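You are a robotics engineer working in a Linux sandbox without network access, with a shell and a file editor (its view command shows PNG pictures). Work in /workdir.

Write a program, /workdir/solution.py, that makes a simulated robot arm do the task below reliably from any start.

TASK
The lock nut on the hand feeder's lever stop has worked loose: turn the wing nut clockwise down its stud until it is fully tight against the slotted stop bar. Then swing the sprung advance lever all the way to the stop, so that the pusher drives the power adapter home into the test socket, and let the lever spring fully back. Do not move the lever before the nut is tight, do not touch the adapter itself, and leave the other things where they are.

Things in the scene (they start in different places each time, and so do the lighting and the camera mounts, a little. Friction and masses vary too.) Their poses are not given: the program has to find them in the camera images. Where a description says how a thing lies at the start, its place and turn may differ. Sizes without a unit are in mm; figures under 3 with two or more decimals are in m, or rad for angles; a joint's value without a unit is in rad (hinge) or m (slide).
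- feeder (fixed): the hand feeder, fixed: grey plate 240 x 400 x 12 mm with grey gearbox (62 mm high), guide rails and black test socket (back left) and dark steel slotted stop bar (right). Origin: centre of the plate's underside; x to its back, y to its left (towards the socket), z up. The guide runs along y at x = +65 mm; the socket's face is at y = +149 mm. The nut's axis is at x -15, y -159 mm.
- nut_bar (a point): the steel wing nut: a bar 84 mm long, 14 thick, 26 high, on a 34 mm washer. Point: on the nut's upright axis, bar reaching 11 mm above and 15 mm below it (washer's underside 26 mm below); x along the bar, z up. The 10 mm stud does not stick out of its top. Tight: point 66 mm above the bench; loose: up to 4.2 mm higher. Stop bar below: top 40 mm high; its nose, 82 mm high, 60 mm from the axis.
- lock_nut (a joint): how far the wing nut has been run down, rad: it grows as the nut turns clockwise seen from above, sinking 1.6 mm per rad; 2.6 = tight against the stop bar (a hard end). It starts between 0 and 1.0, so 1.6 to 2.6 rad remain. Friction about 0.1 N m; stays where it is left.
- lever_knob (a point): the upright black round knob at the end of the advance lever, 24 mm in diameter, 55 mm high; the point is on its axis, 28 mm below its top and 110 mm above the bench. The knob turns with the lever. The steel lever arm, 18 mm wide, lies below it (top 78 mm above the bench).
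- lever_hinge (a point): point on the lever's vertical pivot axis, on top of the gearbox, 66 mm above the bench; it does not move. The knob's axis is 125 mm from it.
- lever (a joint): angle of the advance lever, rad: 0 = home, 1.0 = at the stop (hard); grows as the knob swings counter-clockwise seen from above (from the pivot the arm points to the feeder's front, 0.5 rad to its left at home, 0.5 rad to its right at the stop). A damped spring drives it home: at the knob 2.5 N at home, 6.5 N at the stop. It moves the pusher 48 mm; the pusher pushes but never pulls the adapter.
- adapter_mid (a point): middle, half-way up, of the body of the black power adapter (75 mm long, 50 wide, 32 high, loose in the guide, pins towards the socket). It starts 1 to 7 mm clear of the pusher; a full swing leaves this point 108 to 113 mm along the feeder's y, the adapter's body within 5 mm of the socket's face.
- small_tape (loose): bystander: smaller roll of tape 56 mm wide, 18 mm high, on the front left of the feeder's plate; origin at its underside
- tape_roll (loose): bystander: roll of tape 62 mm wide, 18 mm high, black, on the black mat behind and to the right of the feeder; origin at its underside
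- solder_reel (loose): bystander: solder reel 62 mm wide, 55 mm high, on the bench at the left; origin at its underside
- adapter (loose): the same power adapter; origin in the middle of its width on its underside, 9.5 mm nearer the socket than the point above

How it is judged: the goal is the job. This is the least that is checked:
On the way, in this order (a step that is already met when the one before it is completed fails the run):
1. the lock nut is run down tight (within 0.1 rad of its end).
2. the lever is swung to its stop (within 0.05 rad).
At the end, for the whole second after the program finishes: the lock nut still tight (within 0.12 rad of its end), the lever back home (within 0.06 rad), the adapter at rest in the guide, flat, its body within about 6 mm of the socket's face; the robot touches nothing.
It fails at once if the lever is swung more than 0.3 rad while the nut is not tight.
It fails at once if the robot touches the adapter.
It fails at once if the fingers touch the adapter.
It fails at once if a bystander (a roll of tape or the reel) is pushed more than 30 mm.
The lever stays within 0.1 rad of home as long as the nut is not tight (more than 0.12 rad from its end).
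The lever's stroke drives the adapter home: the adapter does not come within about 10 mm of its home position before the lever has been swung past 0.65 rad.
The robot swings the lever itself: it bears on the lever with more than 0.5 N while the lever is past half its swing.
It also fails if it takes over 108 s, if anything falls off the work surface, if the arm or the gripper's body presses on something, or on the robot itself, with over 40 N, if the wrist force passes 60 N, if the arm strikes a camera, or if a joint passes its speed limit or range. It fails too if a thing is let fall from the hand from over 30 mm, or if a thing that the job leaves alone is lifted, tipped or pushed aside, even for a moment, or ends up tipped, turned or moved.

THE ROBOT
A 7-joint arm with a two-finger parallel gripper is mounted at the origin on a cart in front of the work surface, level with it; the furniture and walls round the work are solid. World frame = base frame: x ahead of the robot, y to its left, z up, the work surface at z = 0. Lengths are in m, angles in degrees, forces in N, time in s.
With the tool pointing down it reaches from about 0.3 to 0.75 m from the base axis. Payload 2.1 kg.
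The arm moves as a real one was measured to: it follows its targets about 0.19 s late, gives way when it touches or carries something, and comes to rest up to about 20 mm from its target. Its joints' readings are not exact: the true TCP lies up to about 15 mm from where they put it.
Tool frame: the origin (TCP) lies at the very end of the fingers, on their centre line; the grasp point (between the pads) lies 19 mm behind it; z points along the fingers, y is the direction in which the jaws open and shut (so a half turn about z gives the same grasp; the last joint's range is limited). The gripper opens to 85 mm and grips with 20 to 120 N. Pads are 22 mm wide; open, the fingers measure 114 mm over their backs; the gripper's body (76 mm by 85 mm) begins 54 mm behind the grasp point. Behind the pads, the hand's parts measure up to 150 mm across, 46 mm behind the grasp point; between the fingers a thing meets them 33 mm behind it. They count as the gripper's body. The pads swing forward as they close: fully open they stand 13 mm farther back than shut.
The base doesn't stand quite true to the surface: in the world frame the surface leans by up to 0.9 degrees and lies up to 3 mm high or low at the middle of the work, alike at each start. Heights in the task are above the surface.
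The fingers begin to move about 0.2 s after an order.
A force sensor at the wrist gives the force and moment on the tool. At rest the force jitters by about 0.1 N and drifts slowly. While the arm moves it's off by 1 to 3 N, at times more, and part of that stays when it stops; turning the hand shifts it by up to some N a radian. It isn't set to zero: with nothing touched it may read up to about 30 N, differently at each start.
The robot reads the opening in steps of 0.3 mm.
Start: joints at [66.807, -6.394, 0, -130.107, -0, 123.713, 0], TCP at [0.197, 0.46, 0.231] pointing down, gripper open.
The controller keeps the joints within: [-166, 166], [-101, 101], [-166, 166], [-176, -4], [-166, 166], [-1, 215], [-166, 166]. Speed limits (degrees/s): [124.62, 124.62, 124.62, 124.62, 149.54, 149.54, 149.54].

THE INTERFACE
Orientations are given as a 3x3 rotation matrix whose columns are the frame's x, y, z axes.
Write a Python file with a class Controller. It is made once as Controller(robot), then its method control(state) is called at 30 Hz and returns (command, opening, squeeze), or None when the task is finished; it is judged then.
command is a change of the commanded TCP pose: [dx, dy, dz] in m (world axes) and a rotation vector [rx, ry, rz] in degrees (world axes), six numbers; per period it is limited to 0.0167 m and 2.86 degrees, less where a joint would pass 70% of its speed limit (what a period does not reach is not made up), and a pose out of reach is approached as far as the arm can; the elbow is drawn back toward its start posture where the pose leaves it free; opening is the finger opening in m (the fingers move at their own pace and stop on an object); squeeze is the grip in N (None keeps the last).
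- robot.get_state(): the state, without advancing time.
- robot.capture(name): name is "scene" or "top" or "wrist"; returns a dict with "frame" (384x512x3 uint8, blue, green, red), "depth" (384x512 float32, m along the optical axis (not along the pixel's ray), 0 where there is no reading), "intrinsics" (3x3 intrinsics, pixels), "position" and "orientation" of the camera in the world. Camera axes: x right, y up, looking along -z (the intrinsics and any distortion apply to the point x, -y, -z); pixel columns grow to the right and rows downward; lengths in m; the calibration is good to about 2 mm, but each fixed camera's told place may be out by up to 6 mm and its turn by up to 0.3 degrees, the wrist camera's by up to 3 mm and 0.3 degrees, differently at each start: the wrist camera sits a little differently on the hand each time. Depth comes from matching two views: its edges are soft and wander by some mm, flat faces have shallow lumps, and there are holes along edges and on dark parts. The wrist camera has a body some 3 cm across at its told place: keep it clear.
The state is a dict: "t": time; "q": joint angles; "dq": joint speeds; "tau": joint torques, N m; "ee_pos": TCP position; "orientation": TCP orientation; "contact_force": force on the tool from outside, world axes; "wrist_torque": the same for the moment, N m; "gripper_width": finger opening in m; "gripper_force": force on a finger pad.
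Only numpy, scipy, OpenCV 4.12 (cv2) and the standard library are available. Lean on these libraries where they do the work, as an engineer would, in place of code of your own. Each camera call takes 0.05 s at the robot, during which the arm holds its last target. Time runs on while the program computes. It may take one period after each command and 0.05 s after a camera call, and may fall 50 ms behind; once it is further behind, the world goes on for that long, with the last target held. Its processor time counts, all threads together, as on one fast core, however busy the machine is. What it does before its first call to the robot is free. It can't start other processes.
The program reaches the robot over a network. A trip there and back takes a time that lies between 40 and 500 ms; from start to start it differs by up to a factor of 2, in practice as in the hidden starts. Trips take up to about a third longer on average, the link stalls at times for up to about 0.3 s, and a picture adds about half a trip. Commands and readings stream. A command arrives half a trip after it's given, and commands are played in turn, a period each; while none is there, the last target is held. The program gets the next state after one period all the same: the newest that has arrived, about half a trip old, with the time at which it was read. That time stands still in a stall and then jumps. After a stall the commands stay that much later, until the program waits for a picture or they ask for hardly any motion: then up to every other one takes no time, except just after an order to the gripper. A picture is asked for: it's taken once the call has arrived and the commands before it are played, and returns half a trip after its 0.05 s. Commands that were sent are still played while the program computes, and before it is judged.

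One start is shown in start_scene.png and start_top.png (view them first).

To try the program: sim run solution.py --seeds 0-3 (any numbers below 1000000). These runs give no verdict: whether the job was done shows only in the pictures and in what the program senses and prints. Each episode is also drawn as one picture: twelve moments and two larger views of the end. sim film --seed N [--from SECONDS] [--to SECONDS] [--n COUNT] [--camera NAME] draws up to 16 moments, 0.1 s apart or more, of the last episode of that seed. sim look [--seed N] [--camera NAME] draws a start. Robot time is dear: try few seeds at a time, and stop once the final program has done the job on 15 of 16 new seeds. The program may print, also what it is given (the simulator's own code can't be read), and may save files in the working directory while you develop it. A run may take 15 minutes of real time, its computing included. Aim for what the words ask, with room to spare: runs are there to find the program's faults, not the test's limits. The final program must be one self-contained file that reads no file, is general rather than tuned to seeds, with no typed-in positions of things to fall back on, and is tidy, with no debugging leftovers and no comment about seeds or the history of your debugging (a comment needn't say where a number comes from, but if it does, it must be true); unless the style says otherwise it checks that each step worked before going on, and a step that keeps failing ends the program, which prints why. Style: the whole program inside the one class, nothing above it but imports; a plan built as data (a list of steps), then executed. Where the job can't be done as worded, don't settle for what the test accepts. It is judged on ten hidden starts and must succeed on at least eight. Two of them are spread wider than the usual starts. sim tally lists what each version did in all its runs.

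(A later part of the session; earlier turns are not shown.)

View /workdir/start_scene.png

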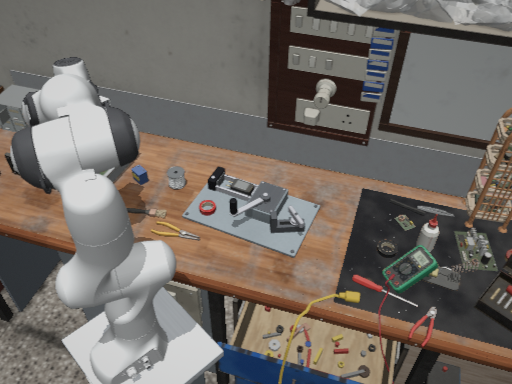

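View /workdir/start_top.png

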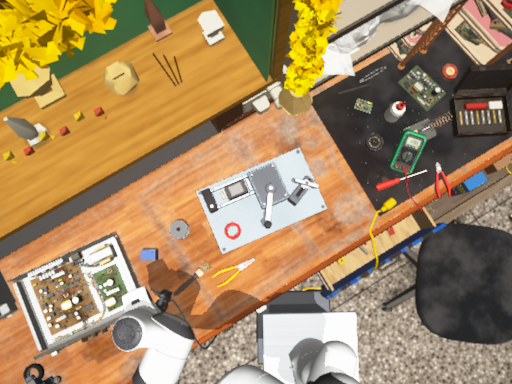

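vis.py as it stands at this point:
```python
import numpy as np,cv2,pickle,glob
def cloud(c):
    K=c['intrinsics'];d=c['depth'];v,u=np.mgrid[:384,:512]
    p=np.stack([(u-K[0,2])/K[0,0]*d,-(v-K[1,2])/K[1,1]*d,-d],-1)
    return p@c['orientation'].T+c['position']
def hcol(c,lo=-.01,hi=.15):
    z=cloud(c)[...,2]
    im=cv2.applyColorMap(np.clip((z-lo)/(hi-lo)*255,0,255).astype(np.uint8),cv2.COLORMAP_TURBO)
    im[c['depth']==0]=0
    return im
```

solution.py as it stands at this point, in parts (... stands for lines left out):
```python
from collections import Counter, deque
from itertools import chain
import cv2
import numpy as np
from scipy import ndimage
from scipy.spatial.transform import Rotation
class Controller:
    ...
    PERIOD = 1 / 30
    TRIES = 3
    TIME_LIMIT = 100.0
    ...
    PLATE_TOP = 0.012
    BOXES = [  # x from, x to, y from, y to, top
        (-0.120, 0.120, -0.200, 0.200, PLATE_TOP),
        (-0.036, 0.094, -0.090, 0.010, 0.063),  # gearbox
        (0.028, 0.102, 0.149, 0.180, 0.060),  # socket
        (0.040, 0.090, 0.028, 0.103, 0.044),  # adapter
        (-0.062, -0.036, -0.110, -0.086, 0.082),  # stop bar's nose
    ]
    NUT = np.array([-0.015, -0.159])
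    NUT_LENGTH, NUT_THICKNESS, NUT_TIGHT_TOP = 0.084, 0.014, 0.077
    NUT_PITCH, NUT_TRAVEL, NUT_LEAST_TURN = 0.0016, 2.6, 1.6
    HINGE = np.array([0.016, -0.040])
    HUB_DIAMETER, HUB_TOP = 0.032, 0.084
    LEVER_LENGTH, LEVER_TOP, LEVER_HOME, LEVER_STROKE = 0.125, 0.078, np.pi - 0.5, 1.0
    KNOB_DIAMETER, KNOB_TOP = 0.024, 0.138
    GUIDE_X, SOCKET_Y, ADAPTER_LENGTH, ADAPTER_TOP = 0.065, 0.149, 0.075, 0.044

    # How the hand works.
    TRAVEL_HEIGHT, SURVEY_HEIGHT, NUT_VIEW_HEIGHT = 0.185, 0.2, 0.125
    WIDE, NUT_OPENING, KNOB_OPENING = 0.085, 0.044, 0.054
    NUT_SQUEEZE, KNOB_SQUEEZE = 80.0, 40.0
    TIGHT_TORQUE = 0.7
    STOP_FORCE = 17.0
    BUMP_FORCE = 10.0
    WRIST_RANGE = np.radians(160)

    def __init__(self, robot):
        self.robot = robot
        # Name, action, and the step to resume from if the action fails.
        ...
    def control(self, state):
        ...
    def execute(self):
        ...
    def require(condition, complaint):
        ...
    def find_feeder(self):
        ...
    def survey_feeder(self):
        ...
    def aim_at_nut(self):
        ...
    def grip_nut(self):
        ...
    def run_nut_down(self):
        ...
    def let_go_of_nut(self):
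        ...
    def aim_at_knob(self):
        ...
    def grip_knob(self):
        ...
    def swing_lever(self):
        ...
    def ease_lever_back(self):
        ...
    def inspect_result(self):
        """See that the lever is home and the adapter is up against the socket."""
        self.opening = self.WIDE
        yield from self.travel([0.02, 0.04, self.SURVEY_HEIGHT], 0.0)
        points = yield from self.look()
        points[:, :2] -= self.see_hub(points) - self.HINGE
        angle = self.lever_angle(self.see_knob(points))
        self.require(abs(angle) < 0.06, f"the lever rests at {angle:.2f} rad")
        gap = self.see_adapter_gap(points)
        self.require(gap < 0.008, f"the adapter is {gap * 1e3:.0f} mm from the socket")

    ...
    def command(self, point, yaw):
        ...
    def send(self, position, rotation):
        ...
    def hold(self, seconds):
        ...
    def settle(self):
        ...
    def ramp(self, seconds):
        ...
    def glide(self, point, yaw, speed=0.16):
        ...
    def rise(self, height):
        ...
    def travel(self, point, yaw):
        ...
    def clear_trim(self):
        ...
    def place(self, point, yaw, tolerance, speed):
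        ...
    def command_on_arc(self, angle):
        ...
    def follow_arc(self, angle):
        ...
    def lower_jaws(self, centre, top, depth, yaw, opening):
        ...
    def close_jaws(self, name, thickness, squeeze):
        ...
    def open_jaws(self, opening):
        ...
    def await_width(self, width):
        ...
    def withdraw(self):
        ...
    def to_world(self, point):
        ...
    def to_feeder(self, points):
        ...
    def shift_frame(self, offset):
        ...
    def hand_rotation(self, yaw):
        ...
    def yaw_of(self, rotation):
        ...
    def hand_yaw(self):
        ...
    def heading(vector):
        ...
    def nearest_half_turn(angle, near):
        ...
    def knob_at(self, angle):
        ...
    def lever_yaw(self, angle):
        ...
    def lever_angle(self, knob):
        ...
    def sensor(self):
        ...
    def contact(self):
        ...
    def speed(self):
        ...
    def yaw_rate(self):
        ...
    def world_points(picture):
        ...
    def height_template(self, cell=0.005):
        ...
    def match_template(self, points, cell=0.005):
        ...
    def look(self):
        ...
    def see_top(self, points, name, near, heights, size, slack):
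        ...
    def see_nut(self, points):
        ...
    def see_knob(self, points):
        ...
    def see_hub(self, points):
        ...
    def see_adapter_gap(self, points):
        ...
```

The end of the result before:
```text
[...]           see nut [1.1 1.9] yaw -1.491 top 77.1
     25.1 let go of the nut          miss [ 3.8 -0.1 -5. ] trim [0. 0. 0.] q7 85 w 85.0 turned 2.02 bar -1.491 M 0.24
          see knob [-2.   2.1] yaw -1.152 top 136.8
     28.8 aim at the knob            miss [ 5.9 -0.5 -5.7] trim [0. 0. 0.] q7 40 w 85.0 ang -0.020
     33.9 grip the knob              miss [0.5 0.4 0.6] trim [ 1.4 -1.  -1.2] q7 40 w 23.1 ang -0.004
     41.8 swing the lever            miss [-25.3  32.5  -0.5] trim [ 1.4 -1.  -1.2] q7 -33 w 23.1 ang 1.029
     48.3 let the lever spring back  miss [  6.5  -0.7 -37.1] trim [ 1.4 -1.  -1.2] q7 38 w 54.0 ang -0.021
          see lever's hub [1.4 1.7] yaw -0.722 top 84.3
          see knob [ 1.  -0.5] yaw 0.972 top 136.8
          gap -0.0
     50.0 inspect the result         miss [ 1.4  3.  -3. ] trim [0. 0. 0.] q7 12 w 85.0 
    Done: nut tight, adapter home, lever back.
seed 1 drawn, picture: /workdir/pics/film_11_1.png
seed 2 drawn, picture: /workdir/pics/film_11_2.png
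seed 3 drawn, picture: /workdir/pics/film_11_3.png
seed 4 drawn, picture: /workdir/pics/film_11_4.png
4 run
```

```bash
cd /workdir; cat > marg.py <<'E'
import pickle,glob,sys,numpy as np,cv2
from solution import Controller as C
for f in sorted(glob.glob('data/r*.pkl'))[-int(sys.argv[1]):]:
    log,caps=pickle.load(open(f,'rb'))
    S=lambda n:[l for l in log if n in l['step']]
    def base(n):
        g=S(n);g=[l for l in g if l['w']>g[-1]['w']+.025][-6:];return np.mean([l['F'] for l in g],0),np.mean([l['M'] for l in g],0),
    F,M=base('grip the nut');L=S('run the nut');free=[l for l in L if l['yaw']>L[-1]['yaw']+.12]
    o='nut: free torque %.2f force %.1f'%(max(l['M'][2]-M[2] for l in free),max(np.linalg.norm(l['F']-F) for l in L))
    F,M=base('grip the knob');L=S('swing');free=[l for l in L if l['ang']<L[-1]['ang']-.04]
    res=lambda l:-(l['F']-F)@[-np.sin(np.pi-.5+l['ang']),np.cos(np.pi-.5+l['ang']),0]
    o+=' | lever free %.1f swung %.3f asked %.2f'%(max(map(res,free)),L[-1]['ang']-L[0]['ang'],C(None).lever_angle(L[-1]['goal'][0]))
    for n in('grip the nut','grip the knob'):
        g=S(n);g=[l for l in g if l['w']>g[-1]['w']+.025];o+=' | descent F %.1f lat %.1f'%(max(np.linalg.norm(l['F']-g[0]['F']) for l in g),1e3*max(np.linalg.norm((l['p']-l['goal'][0])[:2]) for l in g[40:]))
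    o+=' maxq7 %.0f'%max(abs(l['q'][6]) for l in log)
    print(o)
E
python3 marg.py 4; cat > v6.py <<'E'
from vis import *
rows=[]
for f in sorted(glob.glob('data/r*.pkl'))[-4:]:
    log,caps=pickle.load(open(f,'rb'));rows.append(np.hstack([hcol(c) for c in caps[1:6]]))
cv2.imwrite('a.png',cv2.resize(np.vstack(rows),None,fx=.75,fy=.75,interpolation=cv2.INTER_AREA))
E
python3 v6.py; sim film --seed 1 --from 33 --to 49 --n 16 --camera wrist
```

View /workdir/a.png

```text
nut: free torque 0.13 force 5.8 | lever free 1.9 swung 1.005 asked 1.34 | descent F 1.7 lat 3.1 | descent F 1.9 lat 1.3 maxq7 75
nut: free torque 0.28 force 6.8 | lever free 1.4 swung 1.033 asked 1.36 | descent F 1.4 lat 2.1 | descent F 1.5 lat 1.9 maxq7 85
nut: free torque 0.15 force 5.9 | lever free 2.9 swung 1.017 asked 1.31 | descent F 1.4 lat 2.5 | descent F 1.5 lat 1.9 maxq7 80
nut: free torque 0.19 force 6.2 | lever free 2.3 swung 0.997 asked 1.34 | descent F 1.5 lat 2.9 | descent F 1.5 lat 1.5 maxq7 88
picture: /workdir/pics/part_0_1.png
```

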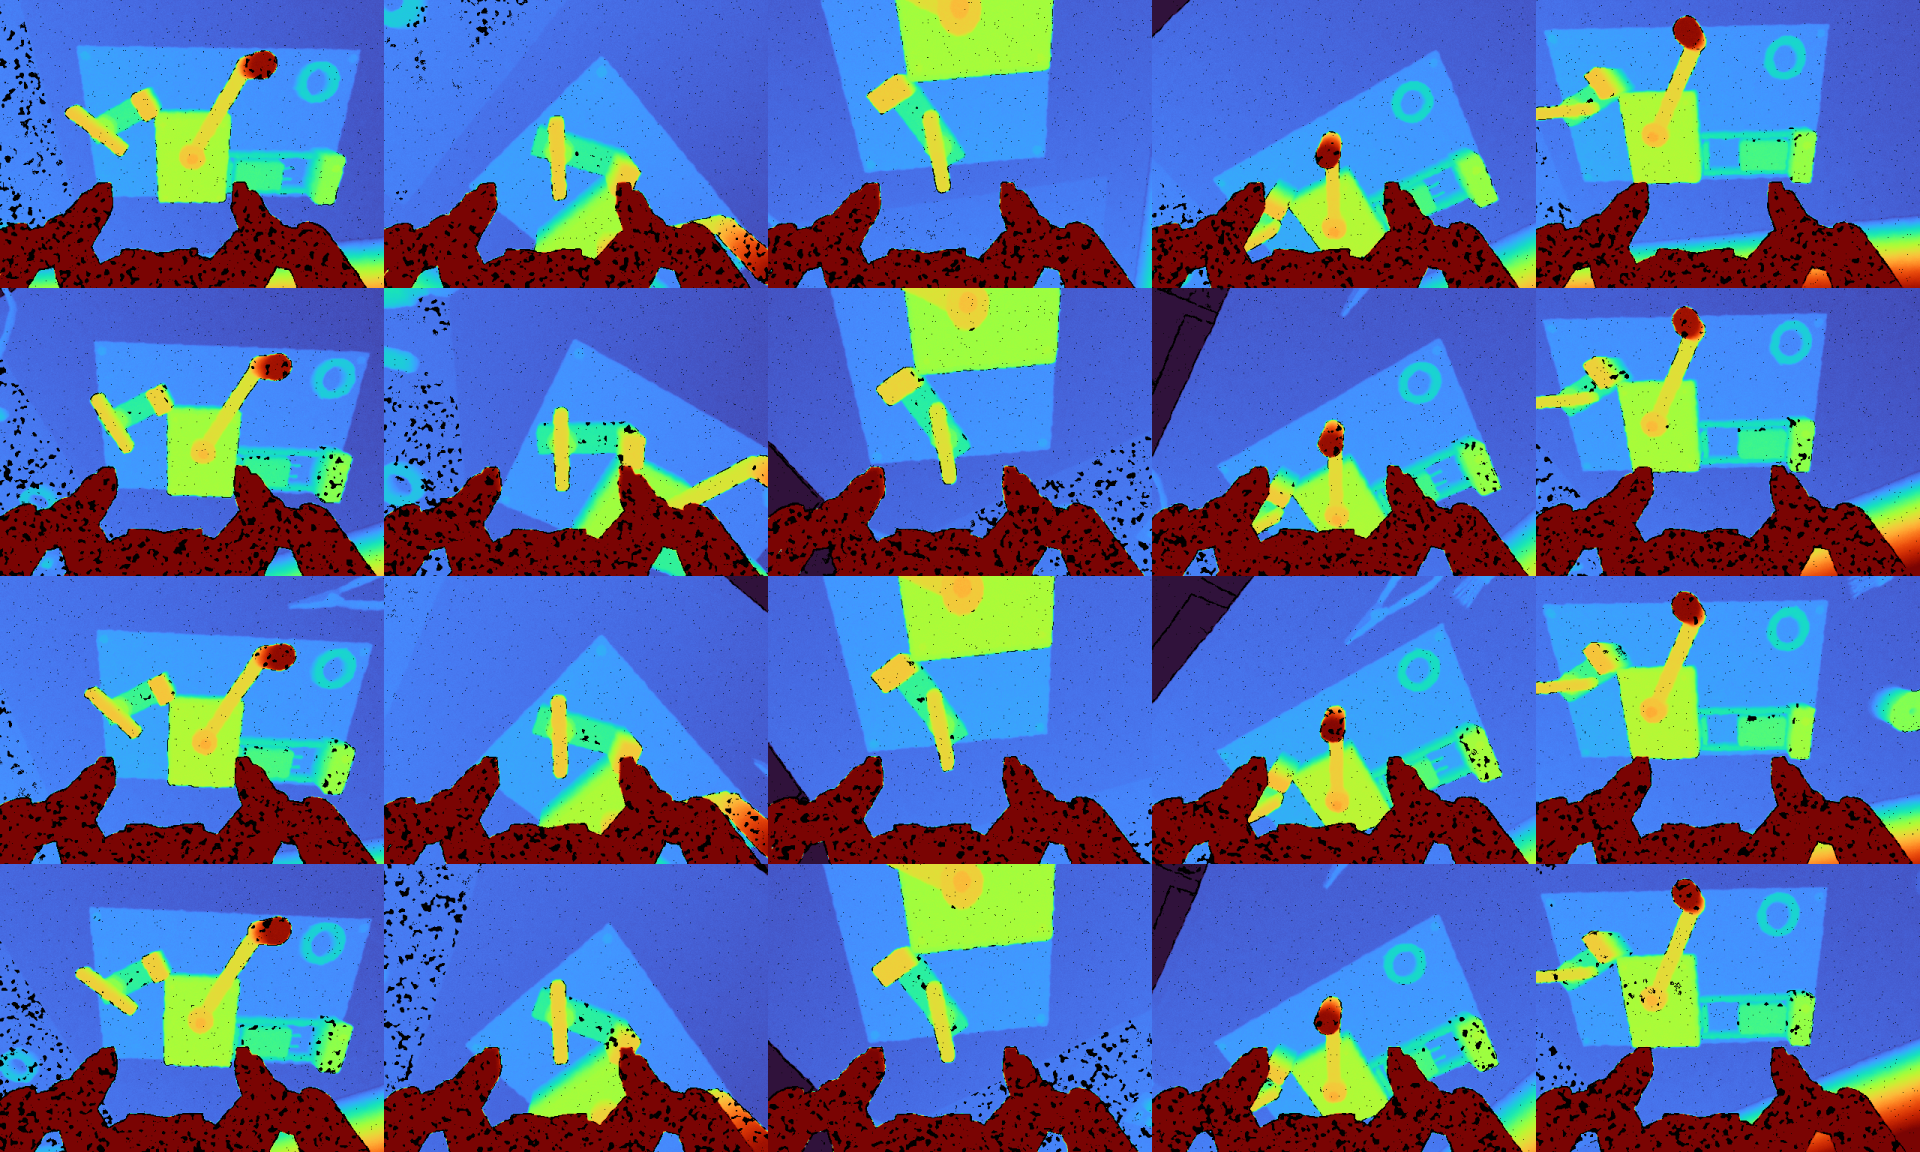

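View /workdir/pics/part_0_1.png

```bash
cd /workdir; cat > v7.py <<'E'
from vis import *
import sys
from solution import Controller as C
from scipy.spatial.transform import Rotation
import solution
masks=[];orig=cv2.connectedComponents
def cc(m): masks.append(m.copy());return orig(m)
cv2.connectedComponents=cc
class R:
    def capture(s,n): return s.c
rows=[]
for f in sorted(glob.glob('data/r*.pkl'))[-int(sys.argv[1]):]:
    log,caps=pickle.load(open(f,'rb'));r=R();c=C(r);c.settle=lambda:iter(())
    _,p,a=c.match_template(c.world_points(caps[0]));c.origin=np.r_[p,0];c.axes=Rotation.from_euler('z',a);masks.clear()
    for k,cap in enumerate(caps[1:6]):
        r.c=cap
        try: next(c.look())
        except StopIteration as e: P=e.value
        for fn in ([c.see_nut,c.see_knob],[c.see_nut],[c.see_nut],[c.see_knob],[c.see_hub,c.see_knob])[k]: fn(P)
    rows.append(np.hstack([m[60:300,60:300]*255 for m in masks]))
cv2.imwrite('a.png',np.vstack(rows))
E
python3 v7.py 5
```

View /workdir/a.png

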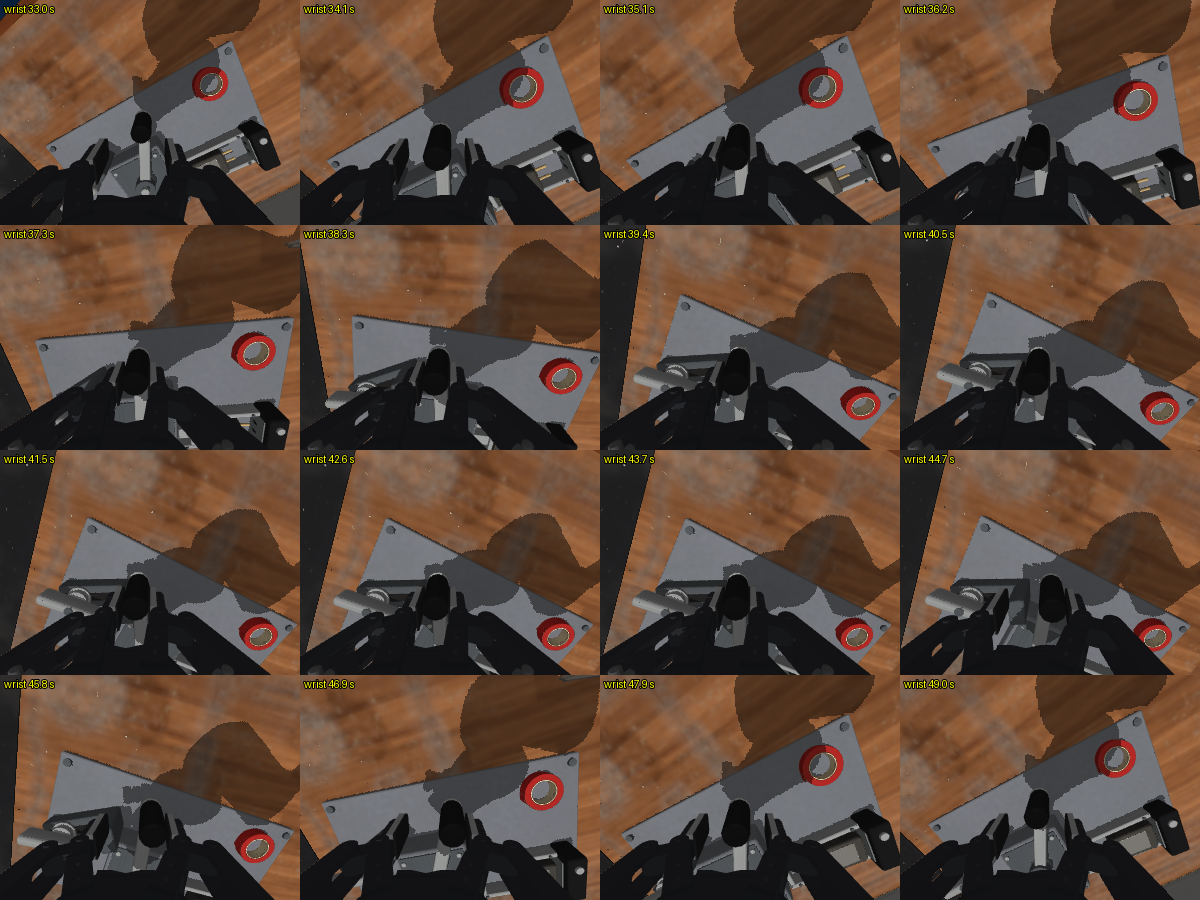

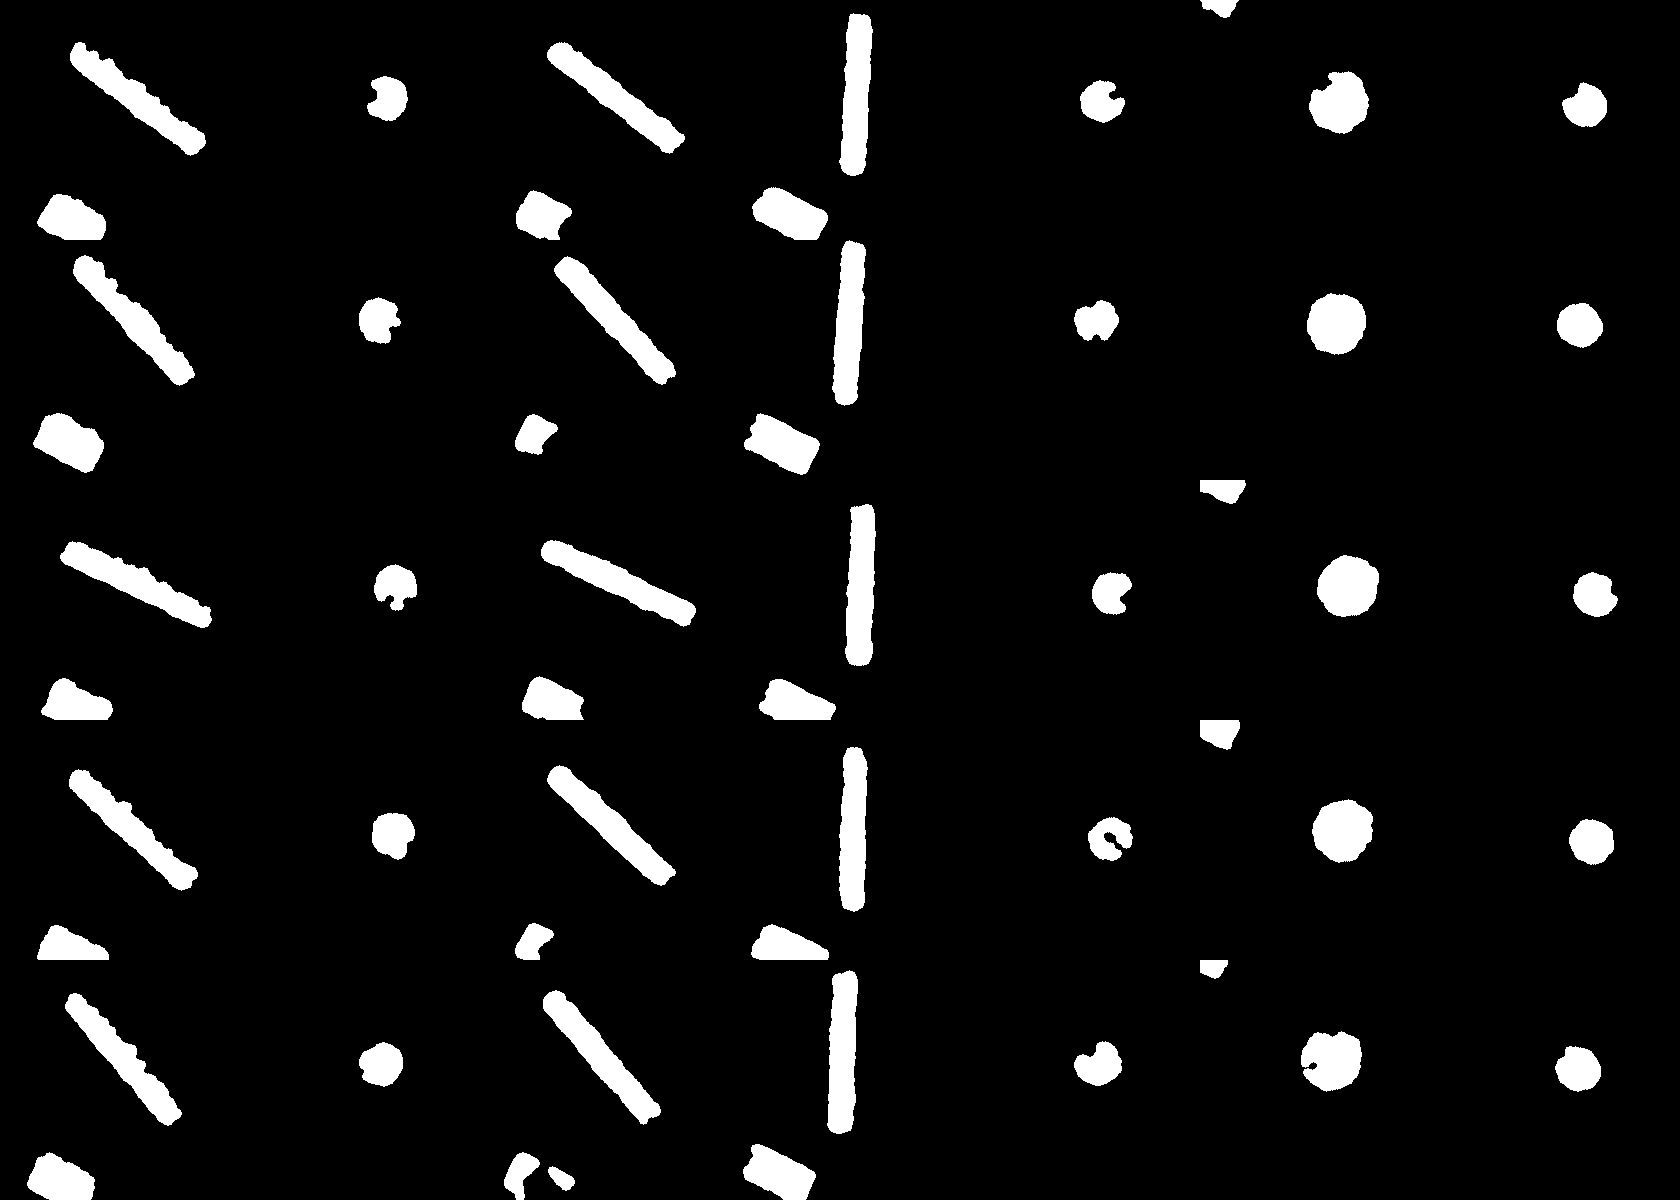

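```bash
cd /workdir; sed -i 's/STOP_FORCE = 17.0/STOP_FORCE = 15.0/; s/\[0.02, 0.04, self.SURVEY_HEIGHT\]/[0.008, 0.04, self.SURVEY_HEIGHT]/' solution.py
cat solution.py wrap.txt > fault.py; cat >> fault.py <<'E'
_B2=Controller
class Controller(_B2):
    n=0;m=0
    def run_nut_down(s):
        s.n+=1;s.WRIST_RANGE=np.radians(5 if s.n==1 else 160);yield from super().run_nut_down()
    def swing_lever(s):
        s.m+=1;g=super().swing_lever()
        for i,c in enumerate(g):
            yield c
            if s.m==1 and i==70: raise RuntimeError('injected')
E
sim run fault.py --seeds 5; sed -n 1,250p solution.py
```

```text
seed 5: ran (72.94 s, 1.25 s of it while the program computed)
  peaks (forces smoothed over 0.04 s; joint_speed as a share of its limit): {'wrist_N': 18.01, 'joint_speed': 0.53}
  printed:
       match [0.858 0.566 0.1   0.157]
      0.9 find the feeder             
          see nut [ 8.2 -5.9] yaw 1.012 top 80.9
          see knob [11.8 -5.4] yaw -1.231 top 136.6
      5.4 survey the feeder          miss [ -9.2   3.4 -12.4] trim [0. 0. 0.] q7 -8 w 85.0 
          see nut [-0.5 -5. ] yaw 1.048 top 80.9
      8.1 aim at the nut             miss [-2.9  7.2 -5.8] trim [0. 0. 0.] q7 -73 w 85.0 turned 0.00 bar 1.048 M 0.00
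     12.9 grip the nut               miss [0.6 0.1 0. ] trim [ 1.9 -1.8  0.6] q7 -74 w 12.3 turned 0.00 bar 1.048 M -0.04
    19.1 s: could not run the nut down: the wrist is at the end of its travel
          see nut [0.8 4.9] yaw -0.448 top 78.6
     22.8 aim at the nut             miss [-2.9 -2.7 -5.5] trim [0. 0. 0.] q7 7 w 85.0 turned 1.39 bar -0.448 M -0.48
     26.7 grip the nut               miss [-0.9  0.2  0.1] trim [0. 0. 0.] q7 11 w 12.3 turned 1.39 bar -0.448 M -0.05
     32.2 run the nut down           miss [1.5 2.1 0.3] trim [0. 0. 0.] q7 79 w 12.3 turned 2.52 bar -1.565 M 1.40
          see nut [3.9 1. ] yaw -1.491 top 77.0
     35.4 let go of the nut          miss [ 4.4 -0.3 -5.1] trim [0. 0. 0.] q7 84 w 85.0 turned 2.52 bar -1.491 M -0.66
          see knob [-3.   3.2] yaw 1.124 top 136.5
     39.0 aim at the knob            miss [ 6.5 -1.7 -5.9] trim [0. 0. 0.] q7 35 w 85.0 ang -0.014
     43.1 grip the knob              miss [-1.9 -0.6  1.5] trim [0. 0. 0.] q7 35 w 23.1 ang 0.011
    45.5 s: could not swing the lever: injected
          see knob [ 0.4 -0.9] yaw 1.538 top 136.5
     50.5 aim at the knob            miss [ 4.  -0.7 -5. ] trim [0. 0. 0.] q7 33 w 85.0 ang -0.010
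     55.7 grip the knob              miss [ 0.4 -0.8  0.5] trim [ 0.7  1.4 -1.2] q7 34 w 23.1 ang 0.004
     63.3 swing the lever            miss [-21.5  26.   -0.2] trim [ 0.7  1.4 -1.2] q7 -39 w 23.1 ang 1.051
     69.5 let the lever spring back  miss [  6.2   1.4 -33.8] trim [ 0.7  1.4 -1.2] q7 33 w 54.0 ang -0.035
          see lever's hub [0.5 0.3] yaw 0.053 top 83.3
          see knob [1.3 0.3] yaw 0.035 top 136.6
          gap 0.2
     71.1 inspect the result         miss [ 1.6  2.7 -3.2] trim [0. 0. 0.] q7 7 w 85.0 
    Done: nut tight, adapter home, lever back.
seed 5 drawn, picture: /workdir/pics/film_12_5.png
1 run
from collections import Counter, deque
from itertools import chain

import cv2
import numpy as np
from scipy import ndimage
from scipy.spatial.transform import Rotation


class Controller:
    """Tightens the feeder's wing nut, then works its lever through one stroke.

    The job is the list of steps in self.plan. Each step is a generator that
    yields one arm command per period and raises RuntimeError if its check fails.

    Places are given in the feeder's frame (m, rad). That frame is found with a
    fixed camera and anchored again with the wrist camera just before each grip,
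    which cancels most of the error in the arm's own readings.
    """

    PERIOD = 1 / 30
    TRIES = 3
    TIME_LIMIT = 100.0

    # The feeder's shape, in its own frame.
    PLATE_TOP = 0.012
    BOXES = [  # x from, x to, y from, y to, top
        (-0.120, 0.120, -0.200, 0.200, PLATE_TOP),
        (-0.036, 0.094, -0.090, 0.010, 0.063),  # gearbox
        (0.028, 0.102, 0.149, 0.180, 0.060),  # socket
        (0.040, 0.090, 0.028, 0.103, 0.044),  # adapter
        (-0.062, -0.036, -0.110, -0.086, 0.082),  # stop bar's nose
    ]
    NUT = np.array([-0.015, -0.159])
    NUT_LENGTH, NUT_THICKNESS, NUT_TIGHT_TOP = 0.084, 0.014, 0.077
    NUT_PITCH, NUT_TRAVEL, NUT_LEAST_TURN = 0.0016, 2.6, 1.6
    HINGE = np.array([0.016, -0.040])
    HUB_DIAMETER, HUB_TOP = 0.032, 0.084
    LEVER_LENGTH, LEVER_TOP, LEVER_HOME, LEVER_STROKE = 0.125, 0.078, np.pi - 0.5, 1.0
    KNOB_DIAMETER, KNOB_TOP = 0.024, 0.138
    GUIDE_X, SOCKET_Y, ADAPTER_LENGTH, ADAPTER_TOP = 0.065, 0.149, 0.075, 0.044

    # How the hand works.
    TRAVEL_HEIGHT, SURVEY_HEIGHT, NUT_VIEW_HEIGHT = 0.185, 0.2, 0.125
    WIDE, NUT_OPENING, KNOB_OPENING = 0.085, 0.044, 0.054
    NUT_SQUEEZE, KNOB_SQUEEZE = 80.0, 40.0
    TIGHT_TORQUE = 0.7
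    STOP_FORCE = 15.0
    BUMP_FORCE = 10.0
    WRIST_RANGE = np.radians(160)

    def __init__(self, robot):
        self.robot = robot
        # Name, action, and the step to resume from if the action fails.
        self.plan = [
            ("find the feeder", self.find_feeder, "find the feeder"),
            ("survey the feeder", self.survey_feeder, "find the feeder"),
            ("aim at the nut", self.aim_at_nut, "survey the feeder"),
            ("grip the nut", self.grip_nut, "aim at the nut"),
            ("run the nut down", self.run_nut_down, "aim at the nut"),
            ("let go of the nut", self.let_go_of_nut, "aim at the nut"),
            ("aim at the knob", self.aim_at_knob, "aim at the knob"),
            ("grip the knob", self.grip_knob, "aim at the knob"),
            ("swing the lever", self.swing_lever, "aim at the knob"),
            ("let the lever spring back", self.ease_lever_back, "aim at the knob"),
            ("inspect the result", self.inspect_result, "aim at the knob"),
        ]
        self.template = self.height_template()
        self.cameras = deque(["top", "scene"])
        self.state = None
        self.recent = deque(maxlen=8)
        self.opening, self.squeeze = self.WIDE, self.KNOB_SQUEEZE
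        self.sent_position = self.sent_rotation = None  # the arm's target, world
        self.trim_position = np.zeros(3)  # added to goals to make up the arm's give
        self.trim_rotation = Rotation.identity()
        self.goal = None  # the TCP's last goal: feeder-frame point and yaw
        self.origin = self.axes = None  # the feeder's frame in the world
        self.holding = None
        self.free_force = self.free_torque = None  # the sensor's reading with an empty hand
        self.bar_yaw = self.nut_top = None
        self.nut_turned = 0.0
        self.commands = self.execute()

    def control(self, state):
        self.state = state
        if not self.recent or state["t"] > self.recent[-1]["t"]:
            self.recent.append(state)
        command = next(self.commands, None)
        return None if command is None else (command, self.opening, self.squeeze)

    def execute(self):
        self.sent_position = np.array(self.state["ee_pos"])
        self.sent_rotation = Rotation.from_matrix(self.state["orientation"])
        names = [name for name, _, _ in self.plan]
        failures = Counter()
        index = 0
        while index < len(self.plan):
            name, action, resume = self.plan[index]
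            try:
                yield from action()
                index += 1
            except RuntimeError as error:
                failures[name] += 1
                print(f"{self.state['t']:.1f} s: could not {name}: {error}")
                if not (yield from self.withdraw()) or failures[name] >= self.TRIES:
                    print(f"Stopped after {failures[name]} failed tries to {name}: {error}.")
                    return
                index = names.index(resume)
            if index < len(self.plan) and self.state["t"] > self.TIME_LIMIT:
                print(f"Stopped: no time left to {names[index]}.")
                yield from self.withdraw()
                return
        print("Done: nut tight, adapter home, lever back.")

    @staticmethod
    def require(condition, complaint):
        if not condition:
            raise RuntimeError(complaint)

    # ------------------------------------------------------------------ steps

    def find_feeder(self):
        """Match the feeder's relief against a fixed camera's height map."""
        points = self.world_points(self.robot.capture(self.cameras[0]))
        self.cameras.rotate()
        score, place, yaw = self.match_template(points)
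        self.require(score > 0.7, f"nothing is shaped like it (best match {score:.2f})")
        self.origin, self.axes = np.append(place, 0.0), Rotation.from_euler("z", yaw)
        yield from self.hold(0.1)

    def survey_feeder(self):
        """Fix the feeder's frame from the nut and the knob, seen from close by."""
        self.opening = self.WIDE
        yield from self.travel([0.0, -0.075, self.SURVEY_HEIGHT], 0.0)
        points = yield from self.look()
        nut, bar_yaw, self.nut_top = self.see_nut(points)
        knob = self.see_knob(points)
        seen, known = knob - nut, self.knob_at(0.0) - self.NUT
        misfit = np.linalg.norm(seen) - np.linalg.norm(known)
        self.require(abs(misfit) < 0.008, f"nut to knob is out by {misfit * 1e3:.0f} mm")
        turn = self.heading(seen) - self.heading(known)
        anchor = self.to_world(np.append(nut, 0.0))
        self.axes = self.axes * Rotation.from_euler("z", turn)
        self.origin = anchor - self.axes.apply(np.append(self.NUT, 0.0))
        self.bar_yaw = bar_yaw - turn

    def aim_at_nut(self):
        """Hover over the nut, jaws across its bar, with wrist travel to spare."""
        self.opening = self.WIDE
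        to_go = np.clip((self.nut_top - self.NUT_TIGHT_TOP) / self.NUT_PITCH, 0, self.NUT_TRAVEL)
        base_turn = self.heading(self.to_world([*self.NUT, 0])) - self.heading(self.state["ee_pos"])
        mid_wrist = self.hand_yaw() + np.radians(self.state["q"][6]) + base_turn
        yaw = self.nearest_half_turn(self.bar_yaw, mid_wrist + to_go / 2)
        yield from self.travel([*self.NUT, self.NUT_VIEW_HEIGHT], yaw)
        nut, bar_yaw, self.nut_top = self.see_nut((yield from self.look()))
        self.shift_frame(nut - self.NUT)
        self.bar_yaw = self.nearest_half_turn(bar_yaw, self.goal[1])

    def grip_nut(self):
        yield from self.lower_jaws(self.NUT, self.nut_top, 0.019, self.bar_yaw, self.NUT_OPENING)
        yield from self.close_jaws("nut", self.NUT_THICKNESS, self.NUT_SQUEEZE)

    def run_nut_down(self):
        """Turn clockwise, sinking with the thread, until the nut holds the hand."""
        height, first_goal = self.goal[0][2], self.goal[1]
        first_yaw, turned_before = self.hand_yaw(), self.nut_turned
        asked = 0.0
        while True:
            turned = first_yaw - self.hand_yaw()
            force, torque = self.contact()
            if torque[2] < self.TIGHT_TORQUE:
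                # Beyond this torque the pads twist and the nut no longer follows.
                self.bar_yaw, self.nut_turned = first_yaw - turned, turned_before + turned
                if asked - turned < 0.2:
                    asked += 0.25 * self.PERIOD
            elif self.yaw_rate() < 0.06:
                break
            self.require(np.linalg.norm(force) < 30, "the nut pulls the hand aside")
            self.require(turned < self.NUT_TRAVEL + 0.3, "it turns without coming tight")
            self.require(np.radians(self.state["q"][6]) < self.WRIST_RANGE,
                         "the wrist is at the end of its travel")
            self.require(self.state["t"] < self.TIME_LIMIT, "out of time")
            yield self.command([*self.NUT, height - self.NUT_PITCH * turned], first_goal - asked)
        self.require(self.nut_turned > self.NUT_LEAST_TURN - 0.3,
                     f"it jammed after {self.nut_turned:.2f} rad")

    def let_go_of_nut(self):
        """Release, then see that the bar came round with the hand and sits low."""
        yield from self.open_jaws(self.NUT_OPENING)
        yield from self.rise(self.NUT_VIEW_HEIGHT)
        yield from self.open_jaws(self.WIDE)
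        _, bar_yaw, self.nut_top = self.see_nut((yield from self.look()))
        bar_yaw = self.nearest_half_turn(bar_yaw, self.bar_yaw)
        short, self.bar_yaw = bar_yaw - self.bar_yaw, bar_yaw
        self.require(short < 0.09, f"the bar is {short:.2f} rad short of where it was turned")
        proud = self.nut_top - self.NUT_TIGHT_TOP
        self.require(proud < 0.0015, f"the nut still stands {proud * 1e3:.1f} mm high")

    def aim_at_knob(self):
        """Hover over the knob with the jaws opening along its path."""
        self.opening = self.WIDE
        yield from self.travel([*self.knob_at(0.0), self.TRAVEL_HEIGHT], self.lever_yaw(0.0))
        self.shift_frame(self.see_knob((yield from self.look())) - self.knob_at(0.0))

    def grip_knob(self):
        yield from self.lower_jaws(self.knob_at(0.0), self.KNOB_TOP, 0.032, self.lever_yaw(0.0),
                                   self.KNOB_OPENING)
        yield from self.close_jaws("knob", self.KNOB_DIAMETER, self.KNOB_SQUEEZE)

    def swing_lever(self):
        """Carry the knob round its arc until the stop pushes back."""
        first_angle = self.lever_angle(self.to_feeder(self.state["ee_pos"]))
        asked = 0.0
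        while True:
            swung = self.lever_angle(self.to_feeder(self.state["ee_pos"])) - first_angle
            force, _ = self.contact()
            along = Rotation.from_euler("z", self.LEVER_HOME + swung).apply([0, 1, 0])
            if -force @ along < self.STOP_FORCE:
                asked += (0.25 if swung < 0.85 * self.LEVER_STROKE else 0.1) * self.PERIOD
            elif self.speed() < 0.003:
                break
            self.require(np.linalg.norm(force) < 35, "the lever pulls the hand aside")
            self.require(swung < self.LEVER_STROKE + 0.15 and asked < self.LEVER_STROKE + 0.5,
                         "the stop was not felt")
            self.require(self.state["t"] < self.TIME_LIMIT, "out of time")
            yield self.command_on_arc(asked)
        self.require(swung > self.LEVER_STROKE - 0.05, f"it jammed at {swung:.2f} rad")
        yield from self.hold(0.3)

    def ease_lever_back(self):
        """Unload the stop, let go and give ground, so that the spring takes the lever home."""
        reached = min(self.lever_angle(self.to_feeder(self.state["ee_pos"])), self.LEVER_STROKE)
        yield from self.follow_arc(reached)
        yield from self.open_jaws(self.KNOB_OPENING)
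        yield from self.follow_arc(0.0)
        yield from self.settle()
        yield from self.rise(self.TRAVEL_HEIGHT)

    def inspect_result(self):
        """See that the lever is home and the adapter is up against the socket."""
        self.opening = self.WIDE
        yield from self.travel([0.008, 0.04, self.SURVEY_HEIGHT], 0.0)
        points = yield from self.look()
        points[:, :2] -= self.see_hub(points) - self.HINGE
        angle = self.lever_angle(self.see_knob(points))
        self.require(abs(angle) < 0.06, f"the lever rests at {angle:.2f} rad")
        gap = self.see_adapter_gap(points)
        self.require(gap < 0.008, f"the adapter is {gap * 1e3:.0f} mm from the socket")

    # ----------------------------------------------------------------- motion
```

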